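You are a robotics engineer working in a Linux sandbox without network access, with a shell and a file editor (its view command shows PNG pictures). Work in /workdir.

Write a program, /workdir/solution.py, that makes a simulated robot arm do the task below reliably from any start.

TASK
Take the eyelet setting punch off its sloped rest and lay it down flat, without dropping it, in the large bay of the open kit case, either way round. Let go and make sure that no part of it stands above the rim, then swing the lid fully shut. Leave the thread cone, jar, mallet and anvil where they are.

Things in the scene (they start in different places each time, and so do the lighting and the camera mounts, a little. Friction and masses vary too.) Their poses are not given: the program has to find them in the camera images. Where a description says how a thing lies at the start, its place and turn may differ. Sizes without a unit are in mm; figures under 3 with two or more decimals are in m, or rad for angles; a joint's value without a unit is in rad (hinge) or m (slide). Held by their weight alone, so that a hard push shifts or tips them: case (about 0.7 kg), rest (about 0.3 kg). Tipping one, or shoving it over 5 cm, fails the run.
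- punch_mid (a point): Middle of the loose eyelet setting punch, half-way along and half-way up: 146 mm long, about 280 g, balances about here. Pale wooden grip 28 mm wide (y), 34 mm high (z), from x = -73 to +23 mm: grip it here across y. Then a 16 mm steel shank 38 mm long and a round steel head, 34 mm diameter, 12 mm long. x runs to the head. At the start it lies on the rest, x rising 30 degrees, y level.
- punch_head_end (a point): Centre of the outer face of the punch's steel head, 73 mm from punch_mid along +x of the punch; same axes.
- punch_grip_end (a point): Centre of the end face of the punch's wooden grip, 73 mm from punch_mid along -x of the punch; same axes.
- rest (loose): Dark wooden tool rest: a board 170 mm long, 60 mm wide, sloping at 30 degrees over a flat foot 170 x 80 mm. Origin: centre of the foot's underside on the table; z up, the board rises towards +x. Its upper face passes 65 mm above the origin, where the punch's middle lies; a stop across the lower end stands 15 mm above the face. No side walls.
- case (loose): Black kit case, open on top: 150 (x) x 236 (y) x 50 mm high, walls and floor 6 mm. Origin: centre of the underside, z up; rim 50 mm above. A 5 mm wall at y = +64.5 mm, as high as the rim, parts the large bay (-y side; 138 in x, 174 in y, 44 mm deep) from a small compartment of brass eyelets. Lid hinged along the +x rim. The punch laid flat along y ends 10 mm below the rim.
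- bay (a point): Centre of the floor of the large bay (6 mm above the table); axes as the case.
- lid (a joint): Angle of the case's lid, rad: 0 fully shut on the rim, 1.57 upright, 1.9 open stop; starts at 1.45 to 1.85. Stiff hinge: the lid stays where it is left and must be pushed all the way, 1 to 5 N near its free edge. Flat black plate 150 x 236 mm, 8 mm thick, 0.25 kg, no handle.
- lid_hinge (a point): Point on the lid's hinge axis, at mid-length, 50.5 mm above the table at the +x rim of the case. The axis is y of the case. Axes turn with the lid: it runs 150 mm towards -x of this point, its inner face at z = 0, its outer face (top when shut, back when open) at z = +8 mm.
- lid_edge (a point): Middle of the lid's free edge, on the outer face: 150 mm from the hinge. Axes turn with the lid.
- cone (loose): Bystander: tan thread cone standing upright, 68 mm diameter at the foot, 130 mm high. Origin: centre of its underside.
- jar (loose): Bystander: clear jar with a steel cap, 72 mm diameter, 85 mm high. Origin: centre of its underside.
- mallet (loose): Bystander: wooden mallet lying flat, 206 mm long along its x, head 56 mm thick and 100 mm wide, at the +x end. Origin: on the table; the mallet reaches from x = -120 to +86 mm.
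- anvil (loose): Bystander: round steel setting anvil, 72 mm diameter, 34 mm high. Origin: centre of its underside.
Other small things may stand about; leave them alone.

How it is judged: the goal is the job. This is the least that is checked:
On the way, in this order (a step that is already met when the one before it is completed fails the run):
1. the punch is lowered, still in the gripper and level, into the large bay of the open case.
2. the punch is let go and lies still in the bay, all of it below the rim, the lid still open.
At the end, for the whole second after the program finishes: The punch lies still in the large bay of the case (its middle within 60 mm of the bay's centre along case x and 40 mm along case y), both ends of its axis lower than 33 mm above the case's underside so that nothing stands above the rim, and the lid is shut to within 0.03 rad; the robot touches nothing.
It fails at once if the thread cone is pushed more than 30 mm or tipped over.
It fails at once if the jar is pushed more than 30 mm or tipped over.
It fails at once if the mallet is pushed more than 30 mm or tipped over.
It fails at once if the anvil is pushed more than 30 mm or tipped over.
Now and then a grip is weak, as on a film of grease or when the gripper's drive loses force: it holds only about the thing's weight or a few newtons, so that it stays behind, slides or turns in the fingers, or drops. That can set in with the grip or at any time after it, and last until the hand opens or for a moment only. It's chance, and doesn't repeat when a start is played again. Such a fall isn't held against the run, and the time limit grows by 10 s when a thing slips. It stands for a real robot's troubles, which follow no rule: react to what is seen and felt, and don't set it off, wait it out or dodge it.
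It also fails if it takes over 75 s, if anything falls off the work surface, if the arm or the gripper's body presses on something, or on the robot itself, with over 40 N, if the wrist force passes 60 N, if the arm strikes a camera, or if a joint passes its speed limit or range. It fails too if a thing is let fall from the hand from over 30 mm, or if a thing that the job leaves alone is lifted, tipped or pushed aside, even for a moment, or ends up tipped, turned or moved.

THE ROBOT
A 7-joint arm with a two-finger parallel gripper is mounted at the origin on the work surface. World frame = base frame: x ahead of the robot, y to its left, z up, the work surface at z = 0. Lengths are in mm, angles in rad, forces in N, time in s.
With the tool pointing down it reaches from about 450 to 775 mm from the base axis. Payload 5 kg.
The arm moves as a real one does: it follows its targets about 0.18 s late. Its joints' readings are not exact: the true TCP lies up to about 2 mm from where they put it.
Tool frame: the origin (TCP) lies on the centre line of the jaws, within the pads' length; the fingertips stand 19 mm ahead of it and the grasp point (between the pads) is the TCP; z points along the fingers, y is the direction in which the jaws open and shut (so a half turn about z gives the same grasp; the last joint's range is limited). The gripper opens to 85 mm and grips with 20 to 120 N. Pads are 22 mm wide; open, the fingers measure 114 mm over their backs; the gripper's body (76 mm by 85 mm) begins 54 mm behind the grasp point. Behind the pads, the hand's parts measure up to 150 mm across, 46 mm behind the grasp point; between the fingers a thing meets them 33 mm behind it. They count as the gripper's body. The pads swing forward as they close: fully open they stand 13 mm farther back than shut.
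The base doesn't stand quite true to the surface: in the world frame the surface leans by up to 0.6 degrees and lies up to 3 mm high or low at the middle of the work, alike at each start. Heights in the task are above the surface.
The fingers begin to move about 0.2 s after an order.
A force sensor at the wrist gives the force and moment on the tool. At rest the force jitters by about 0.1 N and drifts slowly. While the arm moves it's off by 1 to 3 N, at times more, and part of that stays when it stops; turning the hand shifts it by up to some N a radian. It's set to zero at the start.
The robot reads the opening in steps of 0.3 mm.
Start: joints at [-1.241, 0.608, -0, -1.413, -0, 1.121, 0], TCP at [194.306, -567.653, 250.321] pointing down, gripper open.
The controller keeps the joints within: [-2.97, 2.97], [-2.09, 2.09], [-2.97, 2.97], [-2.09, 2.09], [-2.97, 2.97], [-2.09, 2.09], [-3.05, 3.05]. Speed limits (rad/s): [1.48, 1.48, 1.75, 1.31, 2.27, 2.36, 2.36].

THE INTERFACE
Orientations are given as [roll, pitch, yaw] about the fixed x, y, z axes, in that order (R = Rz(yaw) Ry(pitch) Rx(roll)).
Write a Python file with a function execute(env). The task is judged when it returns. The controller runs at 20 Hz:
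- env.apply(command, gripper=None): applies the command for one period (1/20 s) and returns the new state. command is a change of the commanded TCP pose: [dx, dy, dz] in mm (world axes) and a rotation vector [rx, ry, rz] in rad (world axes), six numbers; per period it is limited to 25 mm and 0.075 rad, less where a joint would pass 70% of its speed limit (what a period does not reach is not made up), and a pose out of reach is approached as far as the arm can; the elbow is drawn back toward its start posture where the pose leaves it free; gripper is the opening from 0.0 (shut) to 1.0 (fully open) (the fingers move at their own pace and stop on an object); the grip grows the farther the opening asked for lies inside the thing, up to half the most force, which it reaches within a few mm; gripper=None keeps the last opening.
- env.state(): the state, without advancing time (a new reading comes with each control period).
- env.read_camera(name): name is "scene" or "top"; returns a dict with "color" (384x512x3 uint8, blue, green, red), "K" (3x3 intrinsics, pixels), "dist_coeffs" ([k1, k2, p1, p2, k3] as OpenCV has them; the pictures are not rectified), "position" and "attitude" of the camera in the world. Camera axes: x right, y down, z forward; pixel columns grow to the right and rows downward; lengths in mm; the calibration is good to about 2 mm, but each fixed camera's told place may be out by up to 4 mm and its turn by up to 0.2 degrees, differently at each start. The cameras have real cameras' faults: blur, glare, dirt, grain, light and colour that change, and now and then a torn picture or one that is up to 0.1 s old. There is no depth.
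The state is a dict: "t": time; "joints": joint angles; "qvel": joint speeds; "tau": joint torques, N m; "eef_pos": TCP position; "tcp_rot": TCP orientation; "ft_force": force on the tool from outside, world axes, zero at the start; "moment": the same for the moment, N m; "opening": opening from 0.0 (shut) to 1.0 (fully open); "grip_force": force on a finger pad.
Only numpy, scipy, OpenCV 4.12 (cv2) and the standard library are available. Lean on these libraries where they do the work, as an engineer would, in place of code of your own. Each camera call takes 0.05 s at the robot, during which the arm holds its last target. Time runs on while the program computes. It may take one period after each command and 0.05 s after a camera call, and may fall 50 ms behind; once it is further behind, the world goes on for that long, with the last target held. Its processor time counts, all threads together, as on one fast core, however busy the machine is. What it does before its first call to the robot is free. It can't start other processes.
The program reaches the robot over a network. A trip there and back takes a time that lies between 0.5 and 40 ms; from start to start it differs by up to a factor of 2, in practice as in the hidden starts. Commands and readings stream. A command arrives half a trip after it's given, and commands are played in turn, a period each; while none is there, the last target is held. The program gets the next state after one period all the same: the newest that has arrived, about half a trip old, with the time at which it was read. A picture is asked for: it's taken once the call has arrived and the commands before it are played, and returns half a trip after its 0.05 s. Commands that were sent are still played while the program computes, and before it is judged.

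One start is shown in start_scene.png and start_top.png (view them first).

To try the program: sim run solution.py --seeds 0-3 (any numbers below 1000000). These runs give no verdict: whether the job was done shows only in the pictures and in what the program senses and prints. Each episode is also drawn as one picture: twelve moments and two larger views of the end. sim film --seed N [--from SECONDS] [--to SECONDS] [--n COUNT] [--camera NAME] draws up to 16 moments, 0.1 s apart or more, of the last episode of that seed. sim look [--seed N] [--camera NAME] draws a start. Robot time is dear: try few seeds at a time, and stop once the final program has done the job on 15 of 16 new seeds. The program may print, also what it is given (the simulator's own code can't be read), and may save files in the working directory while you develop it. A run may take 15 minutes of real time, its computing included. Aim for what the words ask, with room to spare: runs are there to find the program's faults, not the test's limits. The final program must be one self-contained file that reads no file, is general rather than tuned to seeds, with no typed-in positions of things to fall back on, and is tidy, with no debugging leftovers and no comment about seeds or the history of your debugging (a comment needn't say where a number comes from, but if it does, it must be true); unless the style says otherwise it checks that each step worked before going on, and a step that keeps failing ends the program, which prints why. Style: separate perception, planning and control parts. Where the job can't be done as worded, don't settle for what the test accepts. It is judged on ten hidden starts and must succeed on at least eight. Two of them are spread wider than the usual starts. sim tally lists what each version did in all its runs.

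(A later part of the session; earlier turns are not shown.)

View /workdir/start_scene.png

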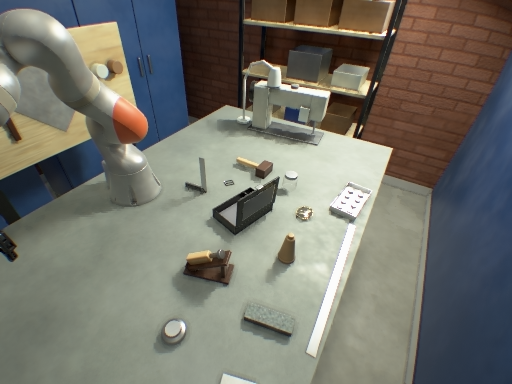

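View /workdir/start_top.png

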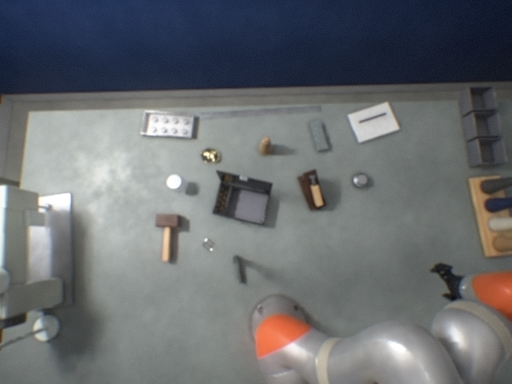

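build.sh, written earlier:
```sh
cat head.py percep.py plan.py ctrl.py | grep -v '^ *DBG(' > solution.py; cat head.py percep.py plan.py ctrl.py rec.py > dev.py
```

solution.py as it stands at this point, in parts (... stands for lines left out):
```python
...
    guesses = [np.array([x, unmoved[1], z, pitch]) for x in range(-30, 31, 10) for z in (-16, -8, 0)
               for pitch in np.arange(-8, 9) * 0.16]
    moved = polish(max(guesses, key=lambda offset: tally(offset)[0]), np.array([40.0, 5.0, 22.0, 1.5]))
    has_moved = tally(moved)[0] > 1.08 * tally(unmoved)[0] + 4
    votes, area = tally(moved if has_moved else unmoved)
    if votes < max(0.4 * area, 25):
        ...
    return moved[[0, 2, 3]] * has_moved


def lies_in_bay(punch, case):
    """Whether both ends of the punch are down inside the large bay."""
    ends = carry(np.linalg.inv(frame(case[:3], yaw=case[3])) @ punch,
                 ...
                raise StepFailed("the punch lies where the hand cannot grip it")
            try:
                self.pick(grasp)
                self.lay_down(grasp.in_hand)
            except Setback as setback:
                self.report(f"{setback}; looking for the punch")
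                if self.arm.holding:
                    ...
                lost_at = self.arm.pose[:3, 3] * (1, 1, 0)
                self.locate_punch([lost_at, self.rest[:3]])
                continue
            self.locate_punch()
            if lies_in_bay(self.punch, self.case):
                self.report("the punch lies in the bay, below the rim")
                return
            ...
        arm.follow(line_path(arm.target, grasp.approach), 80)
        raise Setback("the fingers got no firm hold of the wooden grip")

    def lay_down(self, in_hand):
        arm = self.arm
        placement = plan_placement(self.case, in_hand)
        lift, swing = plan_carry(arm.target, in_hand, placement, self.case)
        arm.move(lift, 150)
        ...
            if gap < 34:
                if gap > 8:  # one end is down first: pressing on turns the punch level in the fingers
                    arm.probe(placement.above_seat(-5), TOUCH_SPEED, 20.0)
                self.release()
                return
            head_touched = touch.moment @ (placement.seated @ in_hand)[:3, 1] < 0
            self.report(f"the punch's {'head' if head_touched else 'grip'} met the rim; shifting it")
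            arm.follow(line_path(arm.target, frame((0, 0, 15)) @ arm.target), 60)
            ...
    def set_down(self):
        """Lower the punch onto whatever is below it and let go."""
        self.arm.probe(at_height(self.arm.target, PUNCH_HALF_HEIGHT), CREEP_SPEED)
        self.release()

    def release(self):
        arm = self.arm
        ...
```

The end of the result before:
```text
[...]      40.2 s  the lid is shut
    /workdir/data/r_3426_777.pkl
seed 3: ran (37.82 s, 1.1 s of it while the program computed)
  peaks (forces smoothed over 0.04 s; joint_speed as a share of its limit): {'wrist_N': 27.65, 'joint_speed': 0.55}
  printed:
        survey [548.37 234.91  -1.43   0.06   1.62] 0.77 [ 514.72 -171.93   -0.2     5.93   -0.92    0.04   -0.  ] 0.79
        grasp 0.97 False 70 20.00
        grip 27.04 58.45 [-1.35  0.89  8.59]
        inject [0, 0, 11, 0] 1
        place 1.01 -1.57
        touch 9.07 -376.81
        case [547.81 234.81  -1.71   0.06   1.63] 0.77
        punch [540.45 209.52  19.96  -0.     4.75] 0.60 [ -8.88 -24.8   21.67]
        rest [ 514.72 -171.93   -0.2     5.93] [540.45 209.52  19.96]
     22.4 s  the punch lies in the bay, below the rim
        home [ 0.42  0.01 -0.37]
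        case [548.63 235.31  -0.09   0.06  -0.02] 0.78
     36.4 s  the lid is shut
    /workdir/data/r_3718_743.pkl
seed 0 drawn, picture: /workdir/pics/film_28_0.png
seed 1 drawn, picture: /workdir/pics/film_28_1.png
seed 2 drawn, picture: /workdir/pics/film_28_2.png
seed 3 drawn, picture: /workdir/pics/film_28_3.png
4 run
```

```bash
cd /workdir; python3 - <<'E'
s=open('percep.py').read()
s=s.replace("tally(unmoved)[0] + 4","tally(unmoved)[0] + 7")
s=s.replace('''def lies_in_bay(''','''def confirm_flat_punch(views, expected, obstacles):
    """The pose of a punch that lies flat close to `expected`, or None if it is not seen there."""
    params = np.r_[expected[:3, 3], 0.0, heading(expected)]
    fit = refine(views, loose_punch_model, params, params, [6, 6, 3, 0.02, 0.1], obstacles)
    punch = loose_punch(fit.params)
    votes, area = sum(WoodPatch(view, punch[:3, 3], obstacles + [TABLE_PART]).vote(punch) for view in views)
    DBG('confirm', fit.params - params, fit.quality, votes, area)
    return punch if fit.quality > FAIR_FIT and votes > 0.3 * area else None


def lies_in_bay(''')
open('percep.py','w').write(s)
s=open('ctrl.py').read()
s=s.replace("                self.lay_down(grasp.in_hand)\n","                laid = self.lay_down(grasp.in_hand)\n")
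s=s.replace('''            self.locate_punch()
''','''            self.punch = confirm_flat_punch(self.stand_back(), laid, case_model(self.case))
            if self.punch is None:
                self.locate_punch()
''')
s=s.replace('''    def lay_down(self, in_hand):
''','''    def lay_down(self, in_hand):
        """Carry the punch to the bay, lower it until the floor is felt and let go. Returns its pose."""
''').replace('''                self.release()
                return
''','''                self.release()
                return placement.seated @ in_hand
''')
open('ctrl.py','w').write(s)
E
sh build.sh; awk 'length>120{print FILENAME":"FNR": "length}' solution.py; cat solution.py | sed -n '1,470p'
```

```bash
cd /workdir; sed -n '470,1100p' solution.py
```

```text
solution.py:479: 128
solution.py:499: 124
solution.py:578: 121
solution.py:713: 121
solution.py:777: 126
"""Lay the eyelet punch in the large bay of the kit case and shut the lid.

Three parts: perception (solid models fitted to the edges in both cameras), planning (tool
poses and paths, pure geometry) and control (streamed moves, guarded by force and grip).
Units: mm, rad, N, s.
"""
from collections import deque
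from dataclasses import dataclass

import cv2
import numpy as np
from scipy import ndimage
from scipy.interpolate import interp1d
from scipy.optimize import least_squares, minimize
from scipy.spatial.transform import Rotation, Slerp

cv2.setNumThreads(1)


class StepFailed(Exception):
    """A step of the job keeps failing; the message says why."""


def frame(position=(0, 0, 0), roll=0.0, pitch=0.0, yaw=0.0):
    """Homogeneous transform with the rotation Rz(yaw) Ry(pitch) Rx(roll)."""
    pose = np.eye(4)
    pose[:3, :3] = Rotation.from_euler("xyz", [roll, pitch, yaw]).as_matrix()
    pose[:3, 3] = position
    return pose


def carry(pose, points):
    """Points given in the frame `pose`, expressed in its parent frame."""
    return np.asarray(points, float) @ pose[:3, :3].T + pose[:3, 3]


def heading(pose):
    """Direction of a frame's x axis, seen from above."""
    return np.arctan2(pose[1, 0], pose[0, 0])


def wrap(angle):
    return (angle + np.pi) % (2 * np.pi) - np.pi


# ======================================================================================
# Perception
# ======================================================================================

# A material's rough look against the table: (brightness, yellowness). NaN: not predictable.
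TABLE, BLACK, LINING, DARK_WOOD, PALE_WOOD, STEEL, UNKNOWN = range(7)
LOOKS = np.array([[1.0, 0.0], [0.3, 0.0], [0.6, 0.0], [0.35, 0.12], [1.15, 0.75], [0.85, 0.0],
                  [np.nan, np.nan]])
WORK_RADII = (300.0, 860.0)  # things are sought this far from the base axis
GOOD_FIT, FAIR_FIT = 0.6, 0.47  # shares of a model's outline found in the pictures
CAMERA_SLACK = 0.8           # px by which a camera's told pose may shift the picture


class View:
    """One camera: a pinhole model, and brightness and yellowness relative to the table."""

    def __init__(self, shots):
        shot = shots[0]
        self.K = np.asarray(shot["K"], float)
        self.pose = frame(shot["position"], *shot["attitude"])
        self.eye = self.pose[:3, 3]
        picture = np.median([s["color"] for s in shots], axis=0).astype(np.float32)
        picture = cv2.undistort(picture, self.K, np.asarray(shot["dist_coeffs"], float))
        small = cv2.resize(picture, None, fx=0.25, fy=0.25, interpolation=cv2.INTER_AREA)
        table = cv2.GaussianBlur(cv2.medianBlur(small.astype(np.uint8), 31).astype(np.float32), (0, 0), 3)
        blue, green, red = cv2.split(picture / (cv2.resize(table, picture.shape[1::-1]) + 2.0))
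        self.features = cv2.merge([(blue + green + red) / 3, 1.5 * (0.6 * red + 0.4 * green - blue)])
        self.yellowness = np.clip(self.features[..., 1], 0, 1)
        self.fine, self.coarse = self._gradients(0.6), self._gradients(1.8)

    def _gradients(self, blur):
        smooth = cv2.GaussianBlur(self.features, (0, 0), blur)
        gain = np.hypot(blur, 1.0) * 2.5 / 8  # a unit step gives a response of about 1
        return np.dstack([cv2.Sobel(smooth, -1, 1, 0), cv2.Sobel(smooth, -1, 0, 1)]) * np.float32(gain)

    def project(self, points):
        pixels = (points - self.eye) @ self.pose[:3, :3] @ self.K.T
        return pixels[..., :2] / pixels[..., 2:]

    def rays(self, pixels):
        pixels = np.concatenate([pixels, np.ones_like(pixels[..., :1])], axis=-1)
        rays = pixels @ np.linalg.inv(self.K).T @ self.pose[:3, :3].T
        return rays / np.linalg.norm(rays, axis=-1, keepdims=True)

    def slide_to_height(self, point, height):
        """The point at `height` that falls on the same pixel as `point`."""
        return self.eye + (point - self.eye) * (height - self.eye[2]) / (point[2] - self.eye[2])


def sample(image, pixels):
    pixels = pixels.astype(np.float32)
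    return cv2.remap(image, pixels[..., 0], pixels[..., 1], cv2.INTER_LINEAR)


class Solid:
    """A convex prism along x: its face planes, and points spaced along its edges."""

    def __init__(self, x_range, section, material, spacing):
        self.material = material
        section = np.asarray(section, float)
        sides = np.roll(section, -1, axis=0) - section
        outward = np.c_[sides[:, 1], -sides[:, 0]] / np.linalg.norm(sides, axis=1, keepdims=True)
        self.normals = np.vstack([np.c_[np.zeros(len(section)), outward], [-1, 0, 0], [1, 0, 0]])
        self.offsets = np.r_[np.sum(outward * section, axis=1), -x_range[0], x_range[1]]
        near, far = (np.c_[np.full(len(section), x), section] for x in x_range)
        starts = np.vstack([near, far, near])
        ends = np.vstack([np.roll(near, -1, axis=0), np.roll(far, -1, axis=0), far])
        points, tangents = [], []
        for start, step in zip(starts, ends - starts):
            length = np.linalg.norm(step)
            count = int(round(length / spacing))
            points += [start + step * (i + 0.5) / count for i in range(count)]
            tangents += [step / length] * count
        self.points, self.tangents = np.reshape(points, (-1, 3)), np.reshape(tangents, (-1, 3))

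    def crossing(self, pose, eye, rays):
        """Distances along each ray at which it enters and leaves the solid (in reverse if it misses)."""
        normals = self.normals @ pose[:3, :3].T
        closing = normals @ rays.T + 1e-12
        reach = (self.offsets - normals @ (eye - pose[:3, 3]))[:, None] / closing
        return np.where(closing < 0, reach, -np.inf).max(axis=0), np.where(closing > 0, reach, np.inf).min(axis=0)

    def depth(self, pose, eye, rays):
        """Distance along each ray to the solid; infinite where it misses."""
        enter, leave = self.crossing(pose, eye, rays)
        return np.where(enter < leave, enter, np.inf)


def box(x, y, z, material, spacing=16.0):
    return Solid(x, [(y[0], z[0]), (y[1], z[0]), (y[1], z[1]), (y[0], z[1])], material, spacing)


def rod(x, radius, material, spacing=12.0):
    turn = np.arange(10) * np.pi / 5
    return Solid(x, radius * np.c_[np.cos(turn), np.sin(turn)], material, spacing)


RIM_HEIGHT, FLOOR_HEIGHT = 50.0, 6.0
HINGE = np.array([75.0, 0.0, 50.5])
LID_LENGTH, LID_THICKNESS = 150.0, 8.0
BAY_X, BAY_Y = (-69.0, 69.0), (-112.0, 62.0)
PUNCH_HALF_LENGTH, PUNCH_HALF_HEIGHT = 73.0, 17.0
GRIP_CENTRE = -25.0  # middle of the wooden grip along the punch
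REST_SLOPE = np.radians(30)
BOARD = frame((0, 0, 65), pitch=-REST_SLOPE)

CASE_SOLIDS = [box((-75, -69), (-118, 118), (0, 50), BLACK), box((69, 75), (-118, 118), (0, 50), BLACK),
               box((-75, 75), (-118, -112), (0, 50), BLACK), box((-75, 75), (112, 118), (0, 50), BLACK),
               box(BAY_X, (62, 67), (0, 50), BLACK), box(BAY_X, (67, 112), (0, 8), BLACK),
               box(BAY_X, BAY_Y, (0, FLOOR_HEIGHT), LINING)]
LID_SOLID = box((-LID_LENGTH, 0), (-118, 118), (0, LID_THICKNESS), BLACK)
LATCH_SOLID = box((-LID_LENGTH - 2, -LID_LENGTH + 2), (-18, 18), (-24, 0), STEEL)
PUNCH_SOLIDS = [box((-73, 23), (-14, 14), (-17, 17), PALE_WOOD, 6.0), rod((23, 61), 8, STEEL),
                rod((61, 73), 17, STEEL)]
PUNCH_POINTS = np.vstack([solid.points for solid in PUNCH_SOLIDS])
TABLE_PART = (box((-2000, 2000), (-2000, 2000), (-100, 0), TABLE, 4000.0), np.eye(4))
FOOT_SOLID = box((-85, 85), (-40, 40), (0, 8), DARK_WOOD)
BOARD_SOLIDS = [box((-85, 85), (-30, 30), (-10, 0), DARK_WOOD), box((-85, -75), (-30, 30), (0, 15), DARK_WOOD)]
POST_SOLID = box((45, 72), (-30, 30), (8, 88), UNKNOWN)
HAND_SOLIDS = [box((-34, 19), (14, 32), (-12, 12), UNKNOWN), box((-34, 19), (-32, -14), (-12, 12), UNKNOWN),
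               box((-55, -30), (-47, 47), (-18, 18), UNKNOWN), box((-100, -55), (-64, 64), (-20, 20), UNKNOWN),
               rod((-150, -58), 43, UNKNOWN), rod((-230, -150), 60, UNKNOWN), rod((-360, -230), 82, UNKNOWN)]
UPPER_ARM_SOLID, FOREARM_SOLID = rod((-420, 60), 80, UNKNOWN), rod((-460, 0), 70, UNKNOWN)


def case_model(params):
    """params: x, y, z, yaw, lid angle."""
    pose = frame(params[:3], yaw=params[3])
    return [(solid, pose) for solid in CASE_SOLIDS] + [(LID_SOLID, pose @ frame(HINGE, pitch=params[4]))]


def lid_obstacles(params):
    """The lid, and the latch that stands out from its free edge."""
    pose = case_model(params)[-1][1]
    return [(LID_SOLID, pose), (LATCH_SOLID, pose)]


def punch_parts(pose):
    return [(solid, pose) for solid in PUNCH_SOLIDS]


def loose_punch(params):
    """params: x, y, z, pitch, yaw. The grip is nearly square, so its roll is taken as zero."""
    return frame(params[:3], 0.0, *params[3:])


def loose_punch_model(params):
    return punch_parts(loose_punch(params))


def rest_model(params):
    """params: x, y, z, yaw."""
    pose = frame(params[:3], yaw=params[3])
    return [(solid, pose @ BOARD) for solid in BOARD_SOLIDS] + [(FOOT_SOLID, pose), (POST_SOLID, pose)]


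def punch_on_rest(params):
    """params: the rest's x, y, z and yaw, then the punch's shift along and across it and its turn."""
    return frame(params[:3], yaw=params[3]) @ BOARD @ frame((*params[4:6], PUNCH_HALF_HEIGHT), yaw=params[6])


def loaded_rest_model(params):
    return punch_parts(punch_on_rest(params)) + rest_model(params)


def robot_parts(elbow, wrist, tool):
    """The arm and the hand, as things that hide what is behind them."""
    along_z = frame(pitch=-np.pi / 2)
    return ([(solid, tool @ along_z) for solid in HAND_SOLIDS]
            + [(UPPER_ARM_SOLID, elbow @ along_z), (FOREARM_SOLID, wrist @ along_z)])


class Outline:
    """The points of a model at which a view should show a step from one material to another."""

    def __init__(self, view, parts, surroundings=()):
        self.view = view
        owner = np.concatenate([np.full(len(solid.points), i) for i, (solid, _) in enumerate(parts)])
        local = np.vstack([solid.points for solid, _ in parts])
        points = np.vstack([carry(pose, solid.points) for solid, pose in parts])
        tangents = np.vstack([solid.tangents @ pose[:3, :3].T for solid, pose in parts])
        pixels = view.project(points)
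        along = view.project(points + tangents) - pixels
        normals = along[:, ::-1] * [1, -1] / (np.linalg.norm(along, axis=1, keepdims=True) + 1e-9)

        scene = list(parts) + list(surroundings)
        rays = view.rays(np.vstack([pixels + 0.15 * normals, pixels - 0.15 * normals]))
        depths = np.array([solid.depth(pose, view.eye, rays) for solid, pose in scene])
        nearest = depths.min(axis=0)
        materials = np.array([solid.material for solid, _ in scene])[depths.argmin(axis=0)]
        sides = np.where(np.isfinite(nearest), materials, TABLE).reshape(2, -1)
        step = np.nan_to_num(LOOKS[sides[0]] - LOOKS[sides[1]])
        either_way = (sides == STEEL).any(axis=0) & np.isin(sides, (TABLE, LINING)).any(axis=0)
        step[either_way] = (0.45, 0.0)  # steel may mirror something brighter or darker than the table
        size = np.linalg.norm(step, axis=1)
        in_sight = nearest.reshape(2, -1).min(axis=0) > np.linalg.norm(points - view.eye, axis=1) - 4.0
        keep = in_sight & (size > 0.2)

        self.owner, self.local, self.points = owner[keep], local[keep], points[keep]
        self.pixels, self.normals, self.weights = pixels[keep], normals[keep], np.minimum(size[keep], 0.7)
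        self.either_way = either_way[keep]
        step = step[keep] / size[keep, None]
        self.filter = np.c_[step * self.normals[:, :1], step * self.normals[:, 1:]].astype(np.float32)

    def response(self, gradients, pixels):
        """Strength of the expected step at pixels[trial, point]."""
        if not len(self.weights):
            return np.zeros(pixels.shape[:2])
        response = np.einsum("tpc,pc->tp", sample(gradients, pixels), self.filter)
        return np.where(self.either_way, np.abs(response), response)

    def support(self, gradients, pixels):
        """Weighted count of the points that find their step, for each trial."""
        return np.tanh(self.response(gradients, pixels) / 0.25) @ self.weights

    def match(self, shift, reach):
        """For each point, the pixel of the strongest step along its normal, and a weight."""
        offsets = np.arange(-reach, reach + 0.01, 0.125)
        trials = self.pixels + shift + offsets[:, None, None] * self.normals
        response = self.response(self.view.fine, trials)
        response = ndimage.gaussian_filter1d(response, 3, axis=0, mode="nearest")
        best, index = response.argmax(axis=0), np.arange(len(self.pixels))
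        peaked = (best > 0) & (best < len(offsets) - 1)
        return trials[best, index], peaked * self.weights * np.tanh(np.maximum(response[best, index], 0) / 0.25)

    def reproject(self, parts):
        poses = np.array([pose for _, pose in parts])[self.owner]
        return self.view.project(np.einsum("pij,pj->pi", poses[:, :3, :3], self.local) + poses[:, :3, 3])


class WoodPatch:
    """The pixels of a view around a point, each voting for or against showing the wooden grip."""

    def __init__(self, view, centre, surroundings):
        self.eye = view.eye
        radius = int(115 * view.K[0, 0] / np.linalg.norm(centre - view.eye))
        offsets = np.stack(np.meshgrid(*[np.arange(-radius, radius + 1)] * 2), axis=-1)
        pixels = np.round(view.project(centre)) + offsets
        brightness, yellowness = sample(view.features, pixels).reshape(-1, 2).T
        self.rays = view.rays(pixels.reshape(-1, 2))
        self.free_depth = np.min([solid.depth(pose, view.eye, self.rays) for solid, pose in surroundings], axis=0)
        wood = yellowness / (0.5 + 0.5 * brightness)
        in_sight = self.free_depth > np.linalg.norm(centre - view.eye) - 30
        level = np.clip(np.percentile(wood * in_sight, 99), 0.25, 0.6)
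        self.votes = np.clip(2 * wood / level - 1, -1, 1)

    def vote(self, punch):
        """Sum of the votes of the pixels that the grip would cover, and their number."""
        enter, leave = PUNCH_SOLIDS[0].crossing(punch, self.eye, self.rays)
        cover = np.clip((leave - enter) / 10, 0, 1) * (enter < self.free_depth)
        return np.array([cover @ self.votes, cover.sum()])


def clearance(points, poses, obstacles):
    """Least distance from `points`, moved through `poses`, to the obstacles (negative inside)."""
    world = np.vstack([carry(pose, points) for pose in poses])
    return min(((solid.normals @ pose[:3, :3].T) @ (world - pose[:3, 3]).T - solid.offsets[:, None]).max(axis=0).min()
               for solid, pose in obstacles)


@dataclass
class Fit:
    params: np.ndarray
    support: float   # weighted count of outline points that lie on a step
    expected: float  # the same if all of them did

    @property
    def quality(self):
        return self.support / max(self.expected, 20.0)

    @property
    def evidence(self):
        """Ranks rival fits: edges found count for a fit, edges missed against it."""
        return self.support - 0.35 * self.expected


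def slide(views, model, params, span, surroundings=(), step=5.0):
    """Best place for a model within `span` of its present x and y."""
    steps = np.arange(-span, span + 0.1, step)
    moves = np.stack(np.meshgrid(steps, steps), axis=-1).reshape(-1, 2).astype(np.float32)
    support = expected = 0.0
    for view in views:
        outline = Outline(view, model(params), surroundings)
        per_mm = np.array([view.project(outline.points + axis) - outline.pixels for axis in np.eye(3)[:2]], np.float32)
        pixels = (moves @ per_mm.reshape(2, -1)).reshape(len(moves), -1, 2) + outline.pixels.astype(np.float32)
        support = support + outline.support(view.coarse, pixels)
        expected += outline.weights.sum()
    moved = np.array(params, float)
    moved[:2] += moves[support.argmax()]
    return Fit(moved, support.max(), expected)


def refine(views, model, params, prior, spread, surroundings=()):
    """Pull a model's outline onto the pictures' edges; each picture may shift a little.

    `prior` and `spread` are the expected value and standard deviation of each parameter.
    """
    count = len(params)
    shifts = np.zeros(2 * len(views))
    state, prior, spread = np.r_[params, shifts], np.r_[prior, shifts], np.r_[spread, shifts + CAMERA_SLACK]

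    def errors(state, outlines, targets):
        parts = model(state[:count])
        return [np.sum((o.reproject(parts) + shift - target) * o.normals, axis=1)
                for o, target, shift in zip(outlines, targets, state[count:].reshape(-1, 2))]

    for reach in (3.5, 2.5, 2.0, 1.5):
        outlines = [Outline(view, model(state[:count]), surroundings) for view in views]
        targets, weights = zip(*(o.match(shift, reach) for o, shift in zip(outlines, state[count:].reshape(-1, 2))))
        error = np.concatenate(errors(state, outlines, targets))
        gain = np.sqrt(np.concatenate(weights) / (1 + (error / (0.5 * reach)) ** 2))
        state = least_squares(
            lambda s: np.r_[gain * np.concatenate(errors(s, outlines, targets)), (s - prior) / spread],
            state, x_scale=spread, max_nfev=2).x
    outlines = [Outline(view, model(state[:count]), surroundings) for view in views]
    support = sum(o.support(o.view.fine, (o.pixels + shift)[None])[0]
                  for o, shift in zip(outlines, state[count:].reshape(-1, 2)))
    return Fit(state[:count], support, sum(o.weights.sum() for o in outlines))


def find_patches(view, evidence, length, width, height, count):
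    """Rectangles at `height` that stand out in the image `evidence`, as (centre, axis angle)."""
    cell = 6.0
    grid = np.stack(np.meshgrid(np.arange(60, 1000, cell), np.arange(-900, 900, cell), [height]), axis=-1)[:, :, 0]
    plan_view = sample(evidence, view.project(grid))
    margin = 22.0
    half = int((np.hypot(length, width) / 2 + margin) / cell)
    x, y = np.meshgrid(*[np.arange(-half, half + 1) * cell] * 2)
    angles = np.arange(18) * np.pi / 18
    scores = []
    for angle in angles:
        outside = np.maximum(np.abs(x * np.cos(angle) + y * np.sin(angle)) - length / 2,
                             np.abs(y * np.cos(angle) - x * np.sin(angle)) - width / 2)
        inner, ring = outside <= 0, (outside > 0) & (outside <= margin)
        scores.append(cv2.filter2D(plan_view, -1, inner / inner.sum() - ring / ring.sum()))
    radius = np.hypot(grid[..., 0], grid[..., 1])
    score = np.max(scores, axis=0) * (radius > WORK_RADII[0]) * (radius < WORK_RADII[1]) * (grid[..., 0] > 200)
    peaks = np.argwhere((score == ndimage.maximum_filter(score, 15)) & (score > 0))
    peaks = sorted(map(tuple, peaks), key=lambda peak: -score[peak])[:count]
    return [(grid[peak], angles[np.argmax([s[peak] for s in scores])]) for peak in peaks]


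def best_of(fits, count=1):
    return sorted(fits, key=lambda fit: -fit.evidence)[:count]


def refine_case(views, params):
    prior = np.r_[params[:2], 0.0, params[3:]]
    return refine(views, case_model, params, prior, [50, 50, 2.5, 0.5, 0.5])


def find_case(views):
    """The open case, anywhere in reach: dark patches are tried until one fits. views: (top, scene)."""
    features = views[0].features
    darkness = np.clip(1 - features[..., 0] - 3 * np.maximum(features[..., 1], 0), 0, 0.5)
    patches = [centre[:2] for centre, _ in find_patches(views[0], darkness, 240, 190, RIM_HEIGHT, 4)]
    beside = [centre + offset for centre in patches[:2] for offset in ([0, 130], [0, -130])]
    fits = []
    for centre in patches[:2] + beside + patches[2:]:
        rough = [slide(views, case_model, [*centre, 0, yaw, 1.65], 88, step=8.0)
                 for yaw in np.arange(-18, 18) * np.pi / 18]
        closer = [slide(views, case_model, fit.params + [0, 0, 0, turn, lid], 15)
                  for fit in best_of(rough, 2) for turn in (-0.05, 0.05) for lid in (-0.18, -0.06, 0.06, 0.18)]
        fits += [refine_case(views, fit.params) for fit in best_of(closer, 2)]
        if best_of(fits)[0].quality > GOOD_FIT:
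            break
    return best_of(fits)[0]


def track_case(views, params):
    """The case near where it last stood, with the lid at any angle."""
    rough = [slide(views, case_model, np.r_[params[:4], lid], 45)
             for lid in np.r_[params[4], np.linspace(0, 1.9, 14)]]
    return best_of([refine_case(views, fit.params) for fit in best_of(rough, 3)])[0]


def find_loaded_rest(views, surroundings):
    """The rest with the punch lying on it."""
    grip = carry(punch_on_rest(np.zeros(7)), (GRIP_CENTRE, 0, 0))
    rough = []
    for centre, axis in find_patches(views[0], views[0].yellowness, 90, 32, grip[2], 6):
        for yaw in axis + np.array([-0.12, 0, 0.12, np.pi - 0.12, np.pi, np.pi + 0.12]):
            origin = centre - carry(frame(yaw=yaw), grip)
            rough.append(slide(views, loaded_rest_model, [*origin, yaw, 0, 0, 0], 15, surroundings))
    return best_of([refine_loaded_rest(views, fit.params, surroundings) for fit in best_of(rough, 2)])[0]


def refine_loaded_rest(views, params, surroundings):
    prior = np.r_[params[:2], 0.0, params[3], 0, 0, 0]
    return refine(views, loaded_rest_model, params, prior, [50, 50, 2.5, 0.5, 6, 6, 0.05], surroundings)


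def track_rest(views, params, surroundings):
    """The rest near where it last stood."""
    rough = best_of([slide(views, rest_model, params + [0, 0, 0, turn], 30, surroundings)
                     for turn in np.arange(-3, 4) * 0.1])[0].params
    return best_of([refine(views, rest_model, start, start * [1, 1, 0, 1], [50, 50, 2.5, 0.5], surroundings)
                    for start in (params, rough)])[0]


def blank_out(image, view, parts):
    """A copy of `image` that is zero where the view shows the parts, and a little around them."""
    image = image.copy()
    for solid, pose in parts:
        hull = cv2.convexHull(np.round(view.project(carry(pose, solid.points))).astype(np.int32))
        cv2.fillConvexPoly(image, hull, 0)
        cv2.polylines(image, [hull], True, 0, 9)
    return image


def other_yellow_things(top, punch):
    """The yellowness of the top picture without the punch, so that look-alikes can be ignored."""
    return cv2.dilate(blank_out(top.yellowness, top, punch_parts(punch)), np.ones((3, 3)))


def find_loose_punch(views, look_alikes, obstacles, robot):
    """The punch wherever it has come to lie: flat, or propped on the case or the rest."""
    evidence = blank_out(np.maximum(views[0].yellowness - look_alikes, 0), views[0], robot)
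    best = Fit(np.zeros(5), 0.0, 0.0)
    for centre, axis in find_patches(views[0], evidence, 90, 32, 40.0, 3):
        best = max(best, fit_loose_punch(views, centre, axis, obstacles), key=lambda fit: fit.quality)
        if best.quality > GOOD_FIT:
            break
    return best
```

```text


def implausibility(punch, obstacles):
    """By how many mm a lying punch would cut into things, or lack support on a side of its middle."""
    axis = np.linspace((-62, 0, 0), (62, 0, 0), 32)
    cutting = max(5 - clearance(axis, [punch], obstacles), 0)
    zenith = punch[:3, 3] + (0, 0, 1e5)
    distances = np.linalg.norm(carry(punch, PUNCH_POINTS) - zenith, axis=1)
    rays = (carry(punch, PUNCH_POINTS) - zenith) / distances[:, None]
    drops = np.min([solid.depth(pose, zenith, rays) for solid, pose in obstacles if solid is not LID_SOLID], axis=0) - distances
    floating = max(drops[PUNCH_POINTS[:, 0] < 10].min(), drops[PUNCH_POINTS[:, 0] > -10].min())
    return 2 * cutting + max(floating - 4, 0)


def fit_loose_punch(views, centre, axis, obstacles):
    """The punch whose grip the top camera sees at `centre`, lying along `axis`."""
    patches = [WoodPatch(view, centre, obstacles) for view in views]

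    def guess(height, pitch, yaw):
        grip = views[0].slide_to_height(centre, height)
        params = [*carry(frame(grip, pitch=pitch, yaw=yaw), (-GRIP_CENTRE, 0, 0)), pitch, yaw]
        return slide(views, loose_punch_model, params, 10, obstacles)

    def merit(fit):
        punch = loose_punch(fit.params)
        votes = sum(patch.vote(punch)[0] for patch in patches)
        return fit.evidence + 0.08 * votes - implausibility(punch, obstacles + [TABLE_PART])

    def polish(fits, spread):
        return max((refine(views, loose_punch_model, fit.params, fit.params, spread, obstacles) for fit in fits), key=merit)

    flat = polish([guess(20.0, 0.0, yaw) for yaw in (axis, axis + np.pi)], [30, 30, 3.5, 0.02, 0.5])
    propped = [guess(height, pitch, yaw) for yaw in (axis, axis + np.pi)
               for height in (30.0, 48.0, 66.0, 84.0) for pitch in (-0.6, -0.3, 0.0, 0.3, 0.6)]
    propped = polish(sorted(propped, key=merit)[-5:], [30, 30, 15, 0.25, 0.5])
    return flat if merit(flat) > merit(propped) - 4 else propped


def find_held_punch(views, expected, surroundings):
    """How the punch has moved between the fingers from the pose `expected`.

    Returns its slide along and up and its pitch, or None if the grip is not clearly seen.
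    Small offsets are put down to the cameras and reported as zero.
    """
    patches = [WoodPatch(view, expected[:3, 3], surroundings) for view in views]
    scale = np.array([10.0, 4.0, 6.0, 0.15])

    def tally(offset):
        return sum(patch.vote(expected @ frame(offset[:3], pitch=offset[3])) for patch in patches)

    def polish(offset, limits):
        found = minimize(lambda x: -tally(x * scale)[0], offset / scale, method="Powell",
                         bounds=np.c_[-limits / scale, limits / scale], options={"xtol": 0.05, "ftol": 0.01})
        return found.x * scale

    unmoved = polish(np.zeros(4), np.array([5.0, 5.0, 5.0, 0.05]))
    guesses = [np.array([x, unmoved[1], z, pitch]) for x in range(-30, 31, 10) for z in (-16, -8, 0)
               for pitch in np.arange(-8, 9) * 0.16]
    moved = polish(max(guesses, key=lambda offset: tally(offset)[0]), np.array([40.0, 5.0, 22.0, 1.5]))
    has_moved = tally(moved)[0] > 1.08 * tally(unmoved)[0] + 7
    votes, area = tally(moved if has_moved else unmoved)
    if votes < max(0.4 * area, 25):
        return None
    return moved[[0, 2, 3]] * has_moved


def confirm_flat_punch(views, expected, obstacles):
    """The pose of a punch that lies flat close to `expected`, or None if it is not seen there."""
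    params = np.r_[expected[:3, 3], 0.0, heading(expected)]
    fit = refine(views, loose_punch_model, params, params, [6, 6, 3, 0.02, 0.1], obstacles)
    punch = loose_punch(fit.params)
    votes, area = sum(WoodPatch(view, punch[:3, 3], obstacles + [TABLE_PART]).vote(punch) for view in views)
    return punch if fit.quality > FAIR_FIT and votes > 0.3 * area else None


def lies_in_bay(punch, case):
    """Whether both ends of the punch are down inside the large bay."""
    ends = carry(np.linalg.inv(frame(case[:3], yaw=case[3])) @ punch,
                 [(-PUNCH_HALF_LENGTH, 0, 0), (PUNCH_HALF_LENGTH, 0, 0)])
    return bool(np.all(ends > (BAY_X[0] - 6, BAY_Y[0] - 6, 0)) and np.all(ends < (BAY_X[1] + 6, BAY_Y[1] + 6, 36)))


# ======================================================================================
# Planning
# ======================================================================================

SHOULDER_HEIGHT, UPPER_ARM, FOREARM, WRIST_TO_TCP = 360.0, 420.0, 400.0, 280.3
JOINT_SPEEDS = np.array([1.48, 1.48, 1.75, 1.31, 2.27, 2.36, 2.36])
FULL_OPENING, GRIP_WIDTH, PAD_HALF_WIDTH = 85.0, 28.0, 11.0
RELEASE_GAP = 12.0     # the fingers open this much to let go inside the bay
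TRAVEL_HEIGHT = 265.0  # empty hand: fingertips well above the open lid
CARRY_HEIGHT = 250.0   # the level punch passes above the open lid
ABOVE_RIM = 53.0       # height above its seat at which the punch is still just clear of the rim
TIP_CLEARANCE = 8.0    # between the shut fingertips and what the punch lies on
MAX_LEAN = np.radians(34)
DOWN = frame(roll=np.pi)
HALF_TURN = frame(yaw=np.pi)


def at_height(pose, height):
    moved = pose.copy()
    moved[2, 3] = height
    return moved


def joints_for(tool):
    """Joint angles for a tool pose, with the elbow up in the vertical plane."""
    x, y, z = carry(tool, (0, 0, -WRIST_TO_TCP)) - (0, 0, SHOULDER_HEIGHT)
    bend = np.arccos(np.clip((x * x + y * y + z * z - UPPER_ARM ** 2 - FOREARM ** 2) / (2 * UPPER_ARM * FOREARM), -1, 1))
    base = np.arctan2(y, x)
    shoulder = np.arctan2(np.hypot(x, y), z) - np.arctan2(FOREARM * np.sin(bend), UPPER_ARM + FOREARM * np.cos(bend))
    wrist = frame(pitch=shoulder + bend, yaw=base).T @ tool @ HALF_TURN
    return np.array([base, shoulder, 0.0, -bend, np.arctan2(wrist[1, 2], wrist[0, 2]),
                     np.arccos(np.clip(wrist[2, 2], -1, 1)), np.arctan2(wrist[2, 1], -wrist[2, 0])])


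def arm_frames(joints):
    """Frames of the elbow, the wrist and the tool."""
    elbow = frame((0, 0, SHOULDER_HEIGHT), pitch=joints[1], yaw=joints[0]) @ frame((0, 0, UPPER_ARM), yaw=joints[2])
    wrist = elbow @ frame(pitch=-joints[3]) @ frame((0, 0, FOREARM), yaw=joints[4])
    return elbow, wrist, wrist @ frame(pitch=joints[5]) @ frame((0, 0, WRIST_TO_TCP), yaw=joints[6] + np.pi)


def reach_margin(tool):
    """Angle to spare before a joint limit, a stretched elbow or a straight wrist."""
    q = joints_for(tool)
    return min(2.09 + q[3], -q[3] - 0.25, q[5] - 0.2, 2.09 - q[5], 2.0 - abs(q[4]), 2.95 - abs(q[6]))


def line_path(start, end, count=12):
    turn = Rotation.from_matrix(end[:3, :3] @ start[:3, :3].T).as_rotvec()
    path = []
    for share in np.linspace(0, 1, count):
        pose = frame(start[:3, 3] + share * (end[:3, 3] - start[:3, 3]))
        pose[:3, :3] = Rotation.from_rotvec(share * turn).as_matrix() @ start[:3, :3]
        path.append(pose)
    return path


def swing_path(start, end, count=16):
    """A path that is straight in the joints, except that its height changes evenly."""
    joints = np.linspace(joints_for(start), joints_for(end), count)
    return [at_height(arm_frames(q)[2], z) for q, z in zip(joints, np.linspace(start[2, 3], end[2, 3], count))]


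def fingertip_reach(opening):
    """How far the fingertips stand ahead of the TCP; they swing back as they open."""
    return 19.0 - 13.0 * (opening / FULL_OPENING) ** 2.5


def hand_points(opening):
    """Points on the surface of the fingers, the gripper's body and the wrist, in the tool frame."""
    tip, half = fingertip_reach(opening), opening / 2
    profile = np.array([(11, half + 1, tip), (11, half + 14.5, tip), (11, half + 15, tip - 32),
                        (14, half + 32, tip - 50), (14, 68, -85)])
    side = np.vstack([np.linspace(a, b, 5) for a, b in zip(profile, profile[1:])]
                     + [[(38, y, z) for y in (0, 15, 30) for z in (-54, -90, -130)], [(19, 42, -54), (19, 10, -33)]])
    turn = np.arange(16) * np.pi / 8
    rings = [np.c_[radius * np.cos(turn), radius * np.sin(turn), np.full(16, z)]
             for radius, z in ((52, -155), (55, -180), (55, -205), (70, -240))]
    return np.vstack([side * (sx, sy, 1) for sx in (-1, 0, 1) for sy in (-1, 1)] + rings)


def overhead(tool, case, height):
    """The tool pose at `height`; over the case it is also drawn away from the open lid."""
    pose = frame(case[:3], yaw=case[3])
    x, y, _ = carry(np.linalg.inv(pose), tool[:3, 3])
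    over_case = x < HINGE[0] and abs(y) < 190
    return at_height(frame(-pose[:3, 0] * over_case * np.clip(x + 40, 0, 80)) @ tool, height)


@dataclass
class Placement:
    """Tool poses that take the punch, level, down into the bay."""
    entry: np.ndarray   # at carrying height, in front of the lid
    check: np.ndarray   # where the cameras look at the punch in the hand
    seated: np.ndarray  # the punch on the floor of the bay
    way: float          # the punch's yaw in the case
    score: float

    def above_seat(self, gap):
        return frame((0, 0, gap)) @ self.seated


@dataclass
class Grasp:
    tool: np.ndarray
    in_hand: np.ndarray  # the punch in the tool frame
    opening: float
    tight: bool          # the fingers pass close to something on the way in
    score: float = 0.0

    @property
    def approach(self):
        return self.tool @ frame((0, 0, -45))


def limit_lean(in_hand):
    """The nearest hold for which a level punch keeps the hand within MAX_LEAN of upright."""
    lean = np.arctan2(-in_hand[2, 0], -in_hand[2, 2])
    return in_hand @ frame(pitch=lean - np.clip(lean, -MAX_LEAN, MAX_LEAN))


def level_pose(tool, in_hand, case):
    """The tool pose that holds the punch level at carrying height, above where it is now."""
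    punch = tool @ in_hand
    return overhead(frame(punch[:3, 3], yaw=heading(punch)) @ np.linalg.inv(in_hand), case, CARRY_HEIGHT)


def plan_placement(case, in_hand, ways=(np.pi / 2, -np.pi / 2)):
    """The way round and the spot across the bay that leave the arm and the hand most room."""
    parts, case_pose = case_model(case), frame(case[:3], yaw=case[3])
    hand, options = hand_points(GRIP_WIDTH + RELEASE_GAP), []
    for way in ways:
        for across, front in ((-8, 0), (-14, 8), (-16, 16), (-19, 26), (-3, 10), (7, 5)):
            punch = frame((across, np.mean(BAY_Y), FLOOR_HEIGHT + PUNCH_HALF_HEIGHT), yaw=way)
            seated = case_pose @ punch @ np.linalg.inv(in_hand)
            drawn = frame(-front * case_pose[:3, 0]) @ seated
            option = Placement(at_height(drawn, CARRY_HEIGHT), frame((0, 0, 95)) @ drawn, seated, way, 0.0)
            route = [option.entry, option.check, option.above_seat(ABOVE_RIM), seated]
            reach = min(map(reach_margin, route))
            room = clearance(hand, route[2:] + line_path(option.entry, option.check, 10), lid_obstacles(case))
            walls = clearance(hand, [seated], parts[:5])
            option.score = (min(reach / 0.1, (room + 10) / 18, walls / 6, 1.0) + 0.002 * min(room, 15)
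                            - 0.001 * abs(across - front + 8) - 0.01 * abs(joints_for(seated)[6]))
            options.append(option)
    return max(options, key=lambda option: option.score)


def plan_grasp(punch, case, obstacles):
    """Grip across the wood near the balance point, leaning the hand as the arm's reach requires."""
    options = []
    for along, opening in ((-3, 70), (-3, 48), (-22, 60), (-22, 44), (-45, 48)):
        for lean in np.radians([-30, -20, -10, 0, 5, 10, 15, 20, 25, 30]):
            tip_depth = fingertip_reach(GRIP_WIDTH) * np.cos(lean) + PAD_HALF_WIDTH * abs(np.sin(lean))
            hold = frame((along, 0, tip_depth - PUNCH_HALF_HEIGHT + TIP_CLEARANCE), pitch=lean) @ DOWN
            tool = punch @ hold
            approach = Grasp(tool, hold, opening, False).approach
            way_in = line_path(overhead(approach, case, TRAVEL_HEIGHT), approach, 6) + line_path(approach, tool, 4)
            room = clearance(hand_points(opening), way_in, obstacles)
            shut_room = clearance(hand_points(GRIP_WIDTH), [tool], obstacles)
            for way in (hold, hold @ HALF_TURN):
                grasp = Grasp(punch @ way, np.linalg.inv(way), opening, room < 11 or opening < 60)
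                reach = min(map(reach_margin, (grasp.tool, grasp.approach, level_pose(grasp.tool, grasp.in_hand, case))))
                grasp.score = (min(reach / 0.1, room / 7, shut_room / 4, 1.0) - 0.2 * abs(lean - 0.25)
                               - 0.004 * abs(along) + 0.004 * (opening - 70) - 0.01 * abs(joints_for(grasp.tool)[6]))
                if reach > -0.03 and min(room, shut_room) > -1:
                    options.append(grasp)
        if any(option.score > 0.85 for option in options):
            break
    best, best_score = None, -np.inf
    for grasp in sorted(options, key=lambda option: -option.score)[:16]:
        if grasp.score > best_score:
            score = grasp.score + 0.7 * min(plan_placement(case, grasp.in_hand).score - 1.0, 0.0)
            if score > best_score:
                best, best_score = grasp, score
    return best


def plan_carry(tool, in_hand, placement, case):
    """Paths that lift the punch clear and level it, then swing it over to the bay."""
    lifted = frame((0, 0, 60)) @ tool
    level = level_pose(tool, in_hand, case)
    return (line_path(tool, lifted, 6) + line_path(lifted, level, 10)[1:],
            swing_path(level, placement.entry) + line_path(placement.entry, placement.check)[1:])


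def plan_withdrawal(tool, case):
    """Straight up until the fingers are above the rim, then up to travelling height."""
    clear = at_height(tool, max(tool[2, 3], 85.0))
    return line_path(tool, clear, 4) + line_path(clear, overhead(tool, case, TRAVEL_HEIGHT))[1:]


def lid_push_pose(case, angle, lean, depth, gap=0.0):
    """Shut fingers against the lid's outer side, their tips `depth` past its free edge."""
    edge = carry(frame(HINGE, pitch=angle), (-LID_LENGTH, 0, LID_THICKNESS))
    slope = min(angle, np.pi / 2 + lean)  # a lid that leans back meets the fingers' side
    corner = carry(frame(edge, pitch=slope), (depth, 0, gap + 2 * PAD_HALF_WIDTH * max(np.sin(lean - angle), 0)))
    hand = frame(corner, pitch=lean) @ frame((PAD_HALF_WIDTH, 0, fingertip_reach(0))) @ DOWN
    return frame(case[:3], yaw=case[3]) @ hand


def plan_lid_push(case):
    """The arc that swings the lid nearly shut, and the pose in which it should be home.

    The fingertips slide towards the hinge all the way, so that their friction presses the
    case onto the table and does not lift it.
    """
    def comfortable_lean(angle, depth, gap):
        return max(np.radians(np.arange(-25, 31, 2.5)), key=lambda lean: min(
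            reach_margin(lid_push_pose(case, angle, lean, depth, gap)), 0.15) - 0.1 * abs(lean))

    start, end, gap = max(case[4], 0.08), 0.08, 20.0
    shares = np.linspace(0, 1, 24)
    depths = np.interp(shares, [0, 0.35, 1], [14, 26, 32])
    leans = np.linspace(comfortable_lean(start, depths[0], gap), comfortable_lean(0.0, depths[-1], 0.0), len(shares))
< truncated lines 297-304 >
...s])
    joints = joints_for(tool)

    def lookout(azimuth):
        return frame((480 * np.cos(azimuth), 480 * np.sin(azimuth), TRAVEL_HEIGHT + 20), yaw=azimuth - 0.5 * joints[6]) @ DOWN

    def merit(azimuth):
        corners = [(0, 0, SHOULDER_HEIGHT)] + [f[:3, 3] for f in arm_frames(joints_for(lookout(azimuth)))]
        arm = np.vstack([np.linspace(a, b, 8) for a, b in zip(corners, corners[1:])])
        return min(np.linalg.norm(arm[:, None] - sight, axis=2).min(), 130) - 10 * abs(azimuth - joints[0])

    return lookout(max(np.arange(-1.3, 1.5, 0.1), key=merit))


# ======================================================================================
# Control
# ======================================================================================

PERIOD = 0.05
RAMP_TIME = 0.35      # time to reach full speed
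TURN_SPEED = 1.2      # rad/s
JOINT_SHARE = 0.55    # of the joints' speed limits
BUMP_FORCE = 22.0     # ends any move that should be free of contact
TOUCH_FORCE = 4.0     # above the force sensor's errors in slow moves
TOUCH_SPEED = 4.0     # the arm is stiff and late: faster than this, a touch becomes a hard push
CREEP_SPEED = 10.0    # where a touch is possible but not expected
SENSOR_OFFSET = 200.0  # the wrist sensor's moments refer to a point this far behind the TCP


class Setback(Exception):
    """A step went wrong in a way that another attempt may put right."""


@dataclass
class Touch:
    tool: np.ndarray    # the tool pose when it was felt
    moment: np.ndarray  # of the contact force about the TCP, N mm


class Arm:
    """Streams smooth tool paths to the robot and watches the wrist force and the grip."""

    def __init__(self, env):
        self.env = env
        self.state = env.state()
        self.recent = deque([self.state], maxlen=5)
        self.target = self.pose
        self.grip = 1.0
        self.holding = False

    @property
    def pose(self):
        return frame(self.state["eef_pos"], *self.state["tcp_rot"])

    @property
    def force(self):
        return np.array(self.state["ft_force"])

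    @property
    def parts(self):
        return robot_parts(*arm_frames(self.state["joints"]))

    @property
    def opening(self):
        return self.state["opening"] * FULL_OPENING

    def step(self, pose):
        turn = Rotation.from_matrix(pose[:3, :3] @ self.target[:3, :3].T).as_rotvec()
        self.state = self.env.apply(np.r_[pose[:3, 3] - self.target[:3, 3], turn], self.grip)
        self.recent.append(self.state)
        self.target = pose

    def wait(self, seconds):
        for _ in range(round(seconds / PERIOD)):
            self.step(self.target)

    def settle(self):
        """Wait for the arm to stand still in free space, and take over any offset from its target."""
        self.wait(0.2)
        for _ in range(20):
            if np.abs(self.state["qvel"]).max() < 0.015:
                break
            self.wait(PERIOD)
        if np.linalg.norm(self.pose[:3, 3] - self.target[:3, 3]) > 2.0:
            self.target = self.pose

    def follow(self, path, speed, stop=None):
        """Run along a list of poses. Returns True if `stop()` ended the move early."""
        positions = np.array([pose[:3, 3] for pose in path])
        rotations = Rotation.from_matrix([pose[:3, :3] for pose in path])
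        joint_steps = np.abs(wrap(np.diff([joints_for(pose) for pose in path], axis=0)))
        durations = np.max([np.linalg.norm(np.diff(positions, axis=0), axis=1) / speed,
                            (rotations[1:] * rotations[:-1].inv()).magnitude() / TURN_SPEED,
                            (joint_steps / (JOINT_SHARE * JOINT_SPEEDS)).max(axis=1)], axis=0)
        knots = np.r_[0.0, np.cumsum(durations + 1e-6)]
        ramp = np.hanning(round(RAMP_TIME / PERIOD) + 2)[1:-1]
        pace = np.convolve(np.ones(int(knots[-1] / PERIOD) + 1), ramp)
        times = np.minimum(np.cumsum(pace) / pace.sum(), 1.0) * knots[-1]
        poses = np.tile(np.eye(4), (len(times), 1, 1))
        poses[:, :3, 3] = interp1d(knots, positions, axis=0)(times)
        poses[:, :3, :3] = Slerp(knots, rotations)(times).as_matrix()
        for pose in poses:
            self.step(pose)
            if self.holding and self.opening < 10.0:
                self.holding = False
                raise Setback("the punch slipped out of the fingers")
            if stop and stop():
                return True
        return False

    def move(self, path, speed):
        """A move that should meet no more than light resistance."""
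        if self.follow(path, speed, lambda: np.linalg.norm(self.force) > BUMP_FORCE):
            self.recoil(self.force)
            raise Setback("the hand ran into something")

    def move_to(self, pose, speed):
        self.move(line_path(self.target, pose), speed)

    def probe(self, pose, speed, limit=TOUCH_FORCE):
        """Move towards `pose` until the force against the motion has grown by `limit`.

        Returns the Touch, or None if there was none.
        """
        direction = pose[:3, 3] - self.pose[:3, 3]
        direction /= np.linalg.norm(direction)
        force, moment = np.median([np.r_[s["ft_force"], s["moment"]] for s in self.recent], axis=0).reshape(2, 3)
        if not self.follow(line_path(self.target, pose), speed, lambda: (force - self.force) @ direction > limit):
            return None
        lever = carry(self.pose, (0, 0, -SENSOR_OFFSET)) - self.pose[:3, 3]
        push = self.force - force
        touch = Touch(self.pose, 1000 * (self.state["moment"] - moment) + np.cross(lever, push))
        self.recoil(-direction)
        return touch

    def recoil(self, direction):
        """Draw the target back to just short of where the arm stands, so that it presses no further."""
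        back = frame(0.6 * direction / np.linalg.norm(direction)) @ self.pose
        for pose in line_path(self.target, back, 2 + int(np.linalg.norm((back - self.target)[:3, 3]) / 12))[1:]:
            self.step(pose)
        self.wait(0.25)

    def set_opening(self, opening):
        self.grip = opening / FULL_OPENING

    def wait_for_fingers(self):
        """Wait until the fingers stand still; the hand gives way to what they press against."""
        openings = []
        while len(openings) < 8 or (abs(openings[-1] - openings[-4]) > 0.4 and len(openings) < 50):
            push = np.linalg.norm(self.force) + 1e-9
            self.step(frame(self.force / push * np.clip(0.01 * (push - 11.0), 0.0, 0.6)) @ self.target)
            openings.append(self.opening)

    def look(self, shots=3):
        """Views of the top and the scene camera; the median of the shots drops torn ones."""
        views = [View([self.env.read_camera(name) for _ in range(shots)]) for name in ("top", "scene")]
        self.state = self.env.state()
        return views


class Job:
    """The steps of the task, each checked before the next begins."""

    def __init__(self, env):
        self.arm = Arm(env)
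        self.case = self.rest = self.punch = None
        self.eyes = self.look_alikes = None

    def report(self, message):
        print(f"{self.arm.state['t']:5.1f} s  {message}")

    def run(self):
        self.survey()
        self.stow_punch()
        self.shut_lid()

    # ---- looking ----

    def survey(self):
        for _ in range(3):
            views = self.arm.look()
            case = find_case(views)
            rest = find_loaded_rest(views, case_model(case.params))
            if min(case.quality, rest.quality) > FAIR_FIT:
                self.case, self.rest, self.punch = case.params, rest.params[:4], punch_on_rest(rest.params)
                self.eyes = [view.eye for view in views]
                self.look_alikes = other_yellow_things(views[0], self.punch)
                return
        raise StepFailed("the case and the punch on its rest cannot be made out in the pictures")

    def stand_back(self, targets=()):
        """Take the hand up and out of the cameras' way, then update the case's pose."""
        arm = self.arm
        case_corners = [(x, y, z) for x, z in ((-75, 0), (75, 200)) for y in (-118, 118)]
        targets = [*carry(frame(self.case[:3], yaw=self.case[3]), case_corners), *targets]
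        arm.follow(plan_withdrawal(arm.target, self.case), 250)
        arm.move(swing_path(arm.target, plan_lookout(arm.target, self.eyes, targets)), 450)
        arm.settle()
        for _ in range(3):
            views = arm.look()
            case = track_case(views, self.case)
            if case.quality > FAIR_FIT:
                self.case = case.params
                return views
        raise StepFailed("the case can no longer be made out in the pictures")

    def locate_punch(self, targets=()):
        """Find the punch after it was let go or lost; `targets` are places where it may be."""
        for _ in range(3):
            views = self.stand_back(targets)
            case = case_model(self.case)
            fit = find_loose_punch(views, self.look_alikes, case + rest_model(self.rest), self.arm.parts)
            if fit.quality > FAIR_FIT:
                break
            targets = [*targets, self.arm.pose[:3, 3] * (1, 1, 0)]  # the arm may be hiding it
        else:
            raise StepFailed("the punch cannot be found in the pictures")
        self.punch = loose_punch(fit.params)
        offset = np.linalg.inv(punch_on_rest(np.r_[self.rest, 0, 0, 0])) @ self.punch
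        if np.linalg.norm(offset[:3, 3]) < 22 and offset[0, 0] > 0.96:
            params = refine_loaded_rest(views, np.r_[self.rest, offset[:2, 3], heading(offset)], case).params
            self.rest, self.punch = params[:4], punch_on_rest(params)
        elif not lies_in_bay(self.punch, self.case):
            self.rest = track_rest(views, self.rest, case + punch_parts(self.punch)).params

    # ---- the punch ----

    def stow_punch(self):
        for _ in range(4):
            if self.case[4] < 1.3:
                raise StepFailed("the lid does not stand open far enough to reach into the bay")
            obstacles = case_model(self.case) + rest_model(self.rest) + [TABLE_PART]
            grasp = plan_grasp(self.punch, self.case, obstacles)
            if grasp is None and lies_in_bay(self.punch, self.case):
                self.report("the punch fell flat into the bay where it cannot be gripped; leaving it there")
                return
            if grasp is None:
                raise StepFailed("the punch lies where the hand cannot grip it")
            try:
                self.pick(grasp)
                laid = self.lay_down(grasp.in_hand)
            except Setback as setback:
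                self.report(f"{setback}; looking for the punch")
                if self.arm.holding:
                    self.set_down()
                lost_at = self.arm.pose[:3, 3] * (1, 1, 0)
                self.locate_punch([lost_at, self.rest[:3]])
                continue
            self.punch = confirm_flat_punch(self.stand_back(), laid, case_model(self.case))
            if self.punch is None:
                self.locate_punch()
            if lies_in_bay(self.punch, self.case):
                self.report("the punch lies in the bay, below the rim")
                return
            self.report("the punch does not lie flat in the bay; taking it up again")
        raise StepFailed("the punch could not be laid in the bay")

    def pick(self, grasp):
        arm = self.arm
        arm.set_opening(grasp.opening)
        arm.move(swing_path(arm.target, overhead(grasp.approach, self.case, TRAVEL_HEIGHT)), 450)
        arm.move_to(grasp.approach, 250)
        arm.settle()
        touch = arm.probe(grasp.tool, CREEP_SPEED if grasp.tight else 50, 6.0)
        if touch and np.linalg.norm((touch.tool - grasp.tool)[:3, 3]) > 8:
            arm.follow(line_path(arm.target, grasp.approach), 80)
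            raise Setback("the fingers met something on the way to the punch")
        arm.wait(0.1)
        for _ in range(3):
            arm.set_opening(0)
            arm.wait_for_fingers()
            on_wood = GRIP_WIDTH - 5 < arm.opening < 2 * PUNCH_HALF_HEIGHT + 4
            if on_wood and arm.state["grip_force"] > 25:
                arm.holding = True
                return
            arm.set_opening(grasp.opening)
            arm.wait_for_fingers()
            if not on_wood:
                break
        arm.follow(line_path(arm.target, grasp.approach), 80)
        raise Setback("the fingers got no firm hold of the wooden grip")

    def lay_down(self, in_hand):
        """Carry the punch to the bay, lower it until the floor is felt and let go. Returns its pose."""
        arm = self.arm
        placement = plan_placement(self.case, in_hand)
        lift, swing = plan_carry(arm.target, in_hand, placement, self.case)
        arm.move(lift, 150)
        arm.move(swing, 350)
        in_hand, placement = self.check_hold(in_hand, placement)
        for _ in range(4):
            touch = (arm.probe(placement.above_seat(ABOVE_RIM), 45, 6.0)
                     or arm.probe(placement.above_seat(8), CREEP_SPEED)
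                     or arm.probe(placement.above_seat(-12), TOUCH_SPEED))
            if touch is None:
                raise Setback("the floor of the bay was not felt")
            gap = touch.tool[2, 3] - placement.seated[2, 3]
            if gap < 34:
                if gap > 8:  # one end is down first: pressing on turns the punch level in the fingers
                    arm.probe(placement.above_seat(-5), TOUCH_SPEED, 20.0)
                self.release()
                return placement.seated @ in_hand
            head_touched = touch.moment @ (placement.seated @ in_hand)[:3, 1] < 0
            self.report(f"the punch's {'head' if head_touched else 'grip'} met the rim; shifting it")
            arm.follow(line_path(arm.target, frame((0, 0, 15)) @ arm.target), 60)
            arm.settle()
            in_hand = in_hand @ frame((9.0 if head_touched else -9.0, 0, 0))
            placement = plan_placement(self.case, in_hand, [placement.way])
        raise Setback("the punch keeps meeting the rim")

    def check_hold(self, in_hand, placement):
        """See whether the punch has slid or turned in the fingers, and aim anew if so."""
        arm = self.arm
        for _ in range(2):
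            arm.settle()
            views = arm.look(2)
            surroundings = case_model(self.case) + arm.parts + [TABLE_PART]
            offset = find_held_punch(views, arm.pose @ in_hand, surroundings)
            if offset is None or not offset.any():
                break
            self.report("the punch has moved in the fingers; aiming anew")
            in_hand = limit_lean(in_hand @ frame((offset[0], 0, offset[1]), pitch=offset[2]))
            placement = plan_placement(self.case, in_hand, [placement.way])
            arm.move_to(placement.check, 80)
            arm.wait(0.3)
        return in_hand, placement

    def set_down(self):
```

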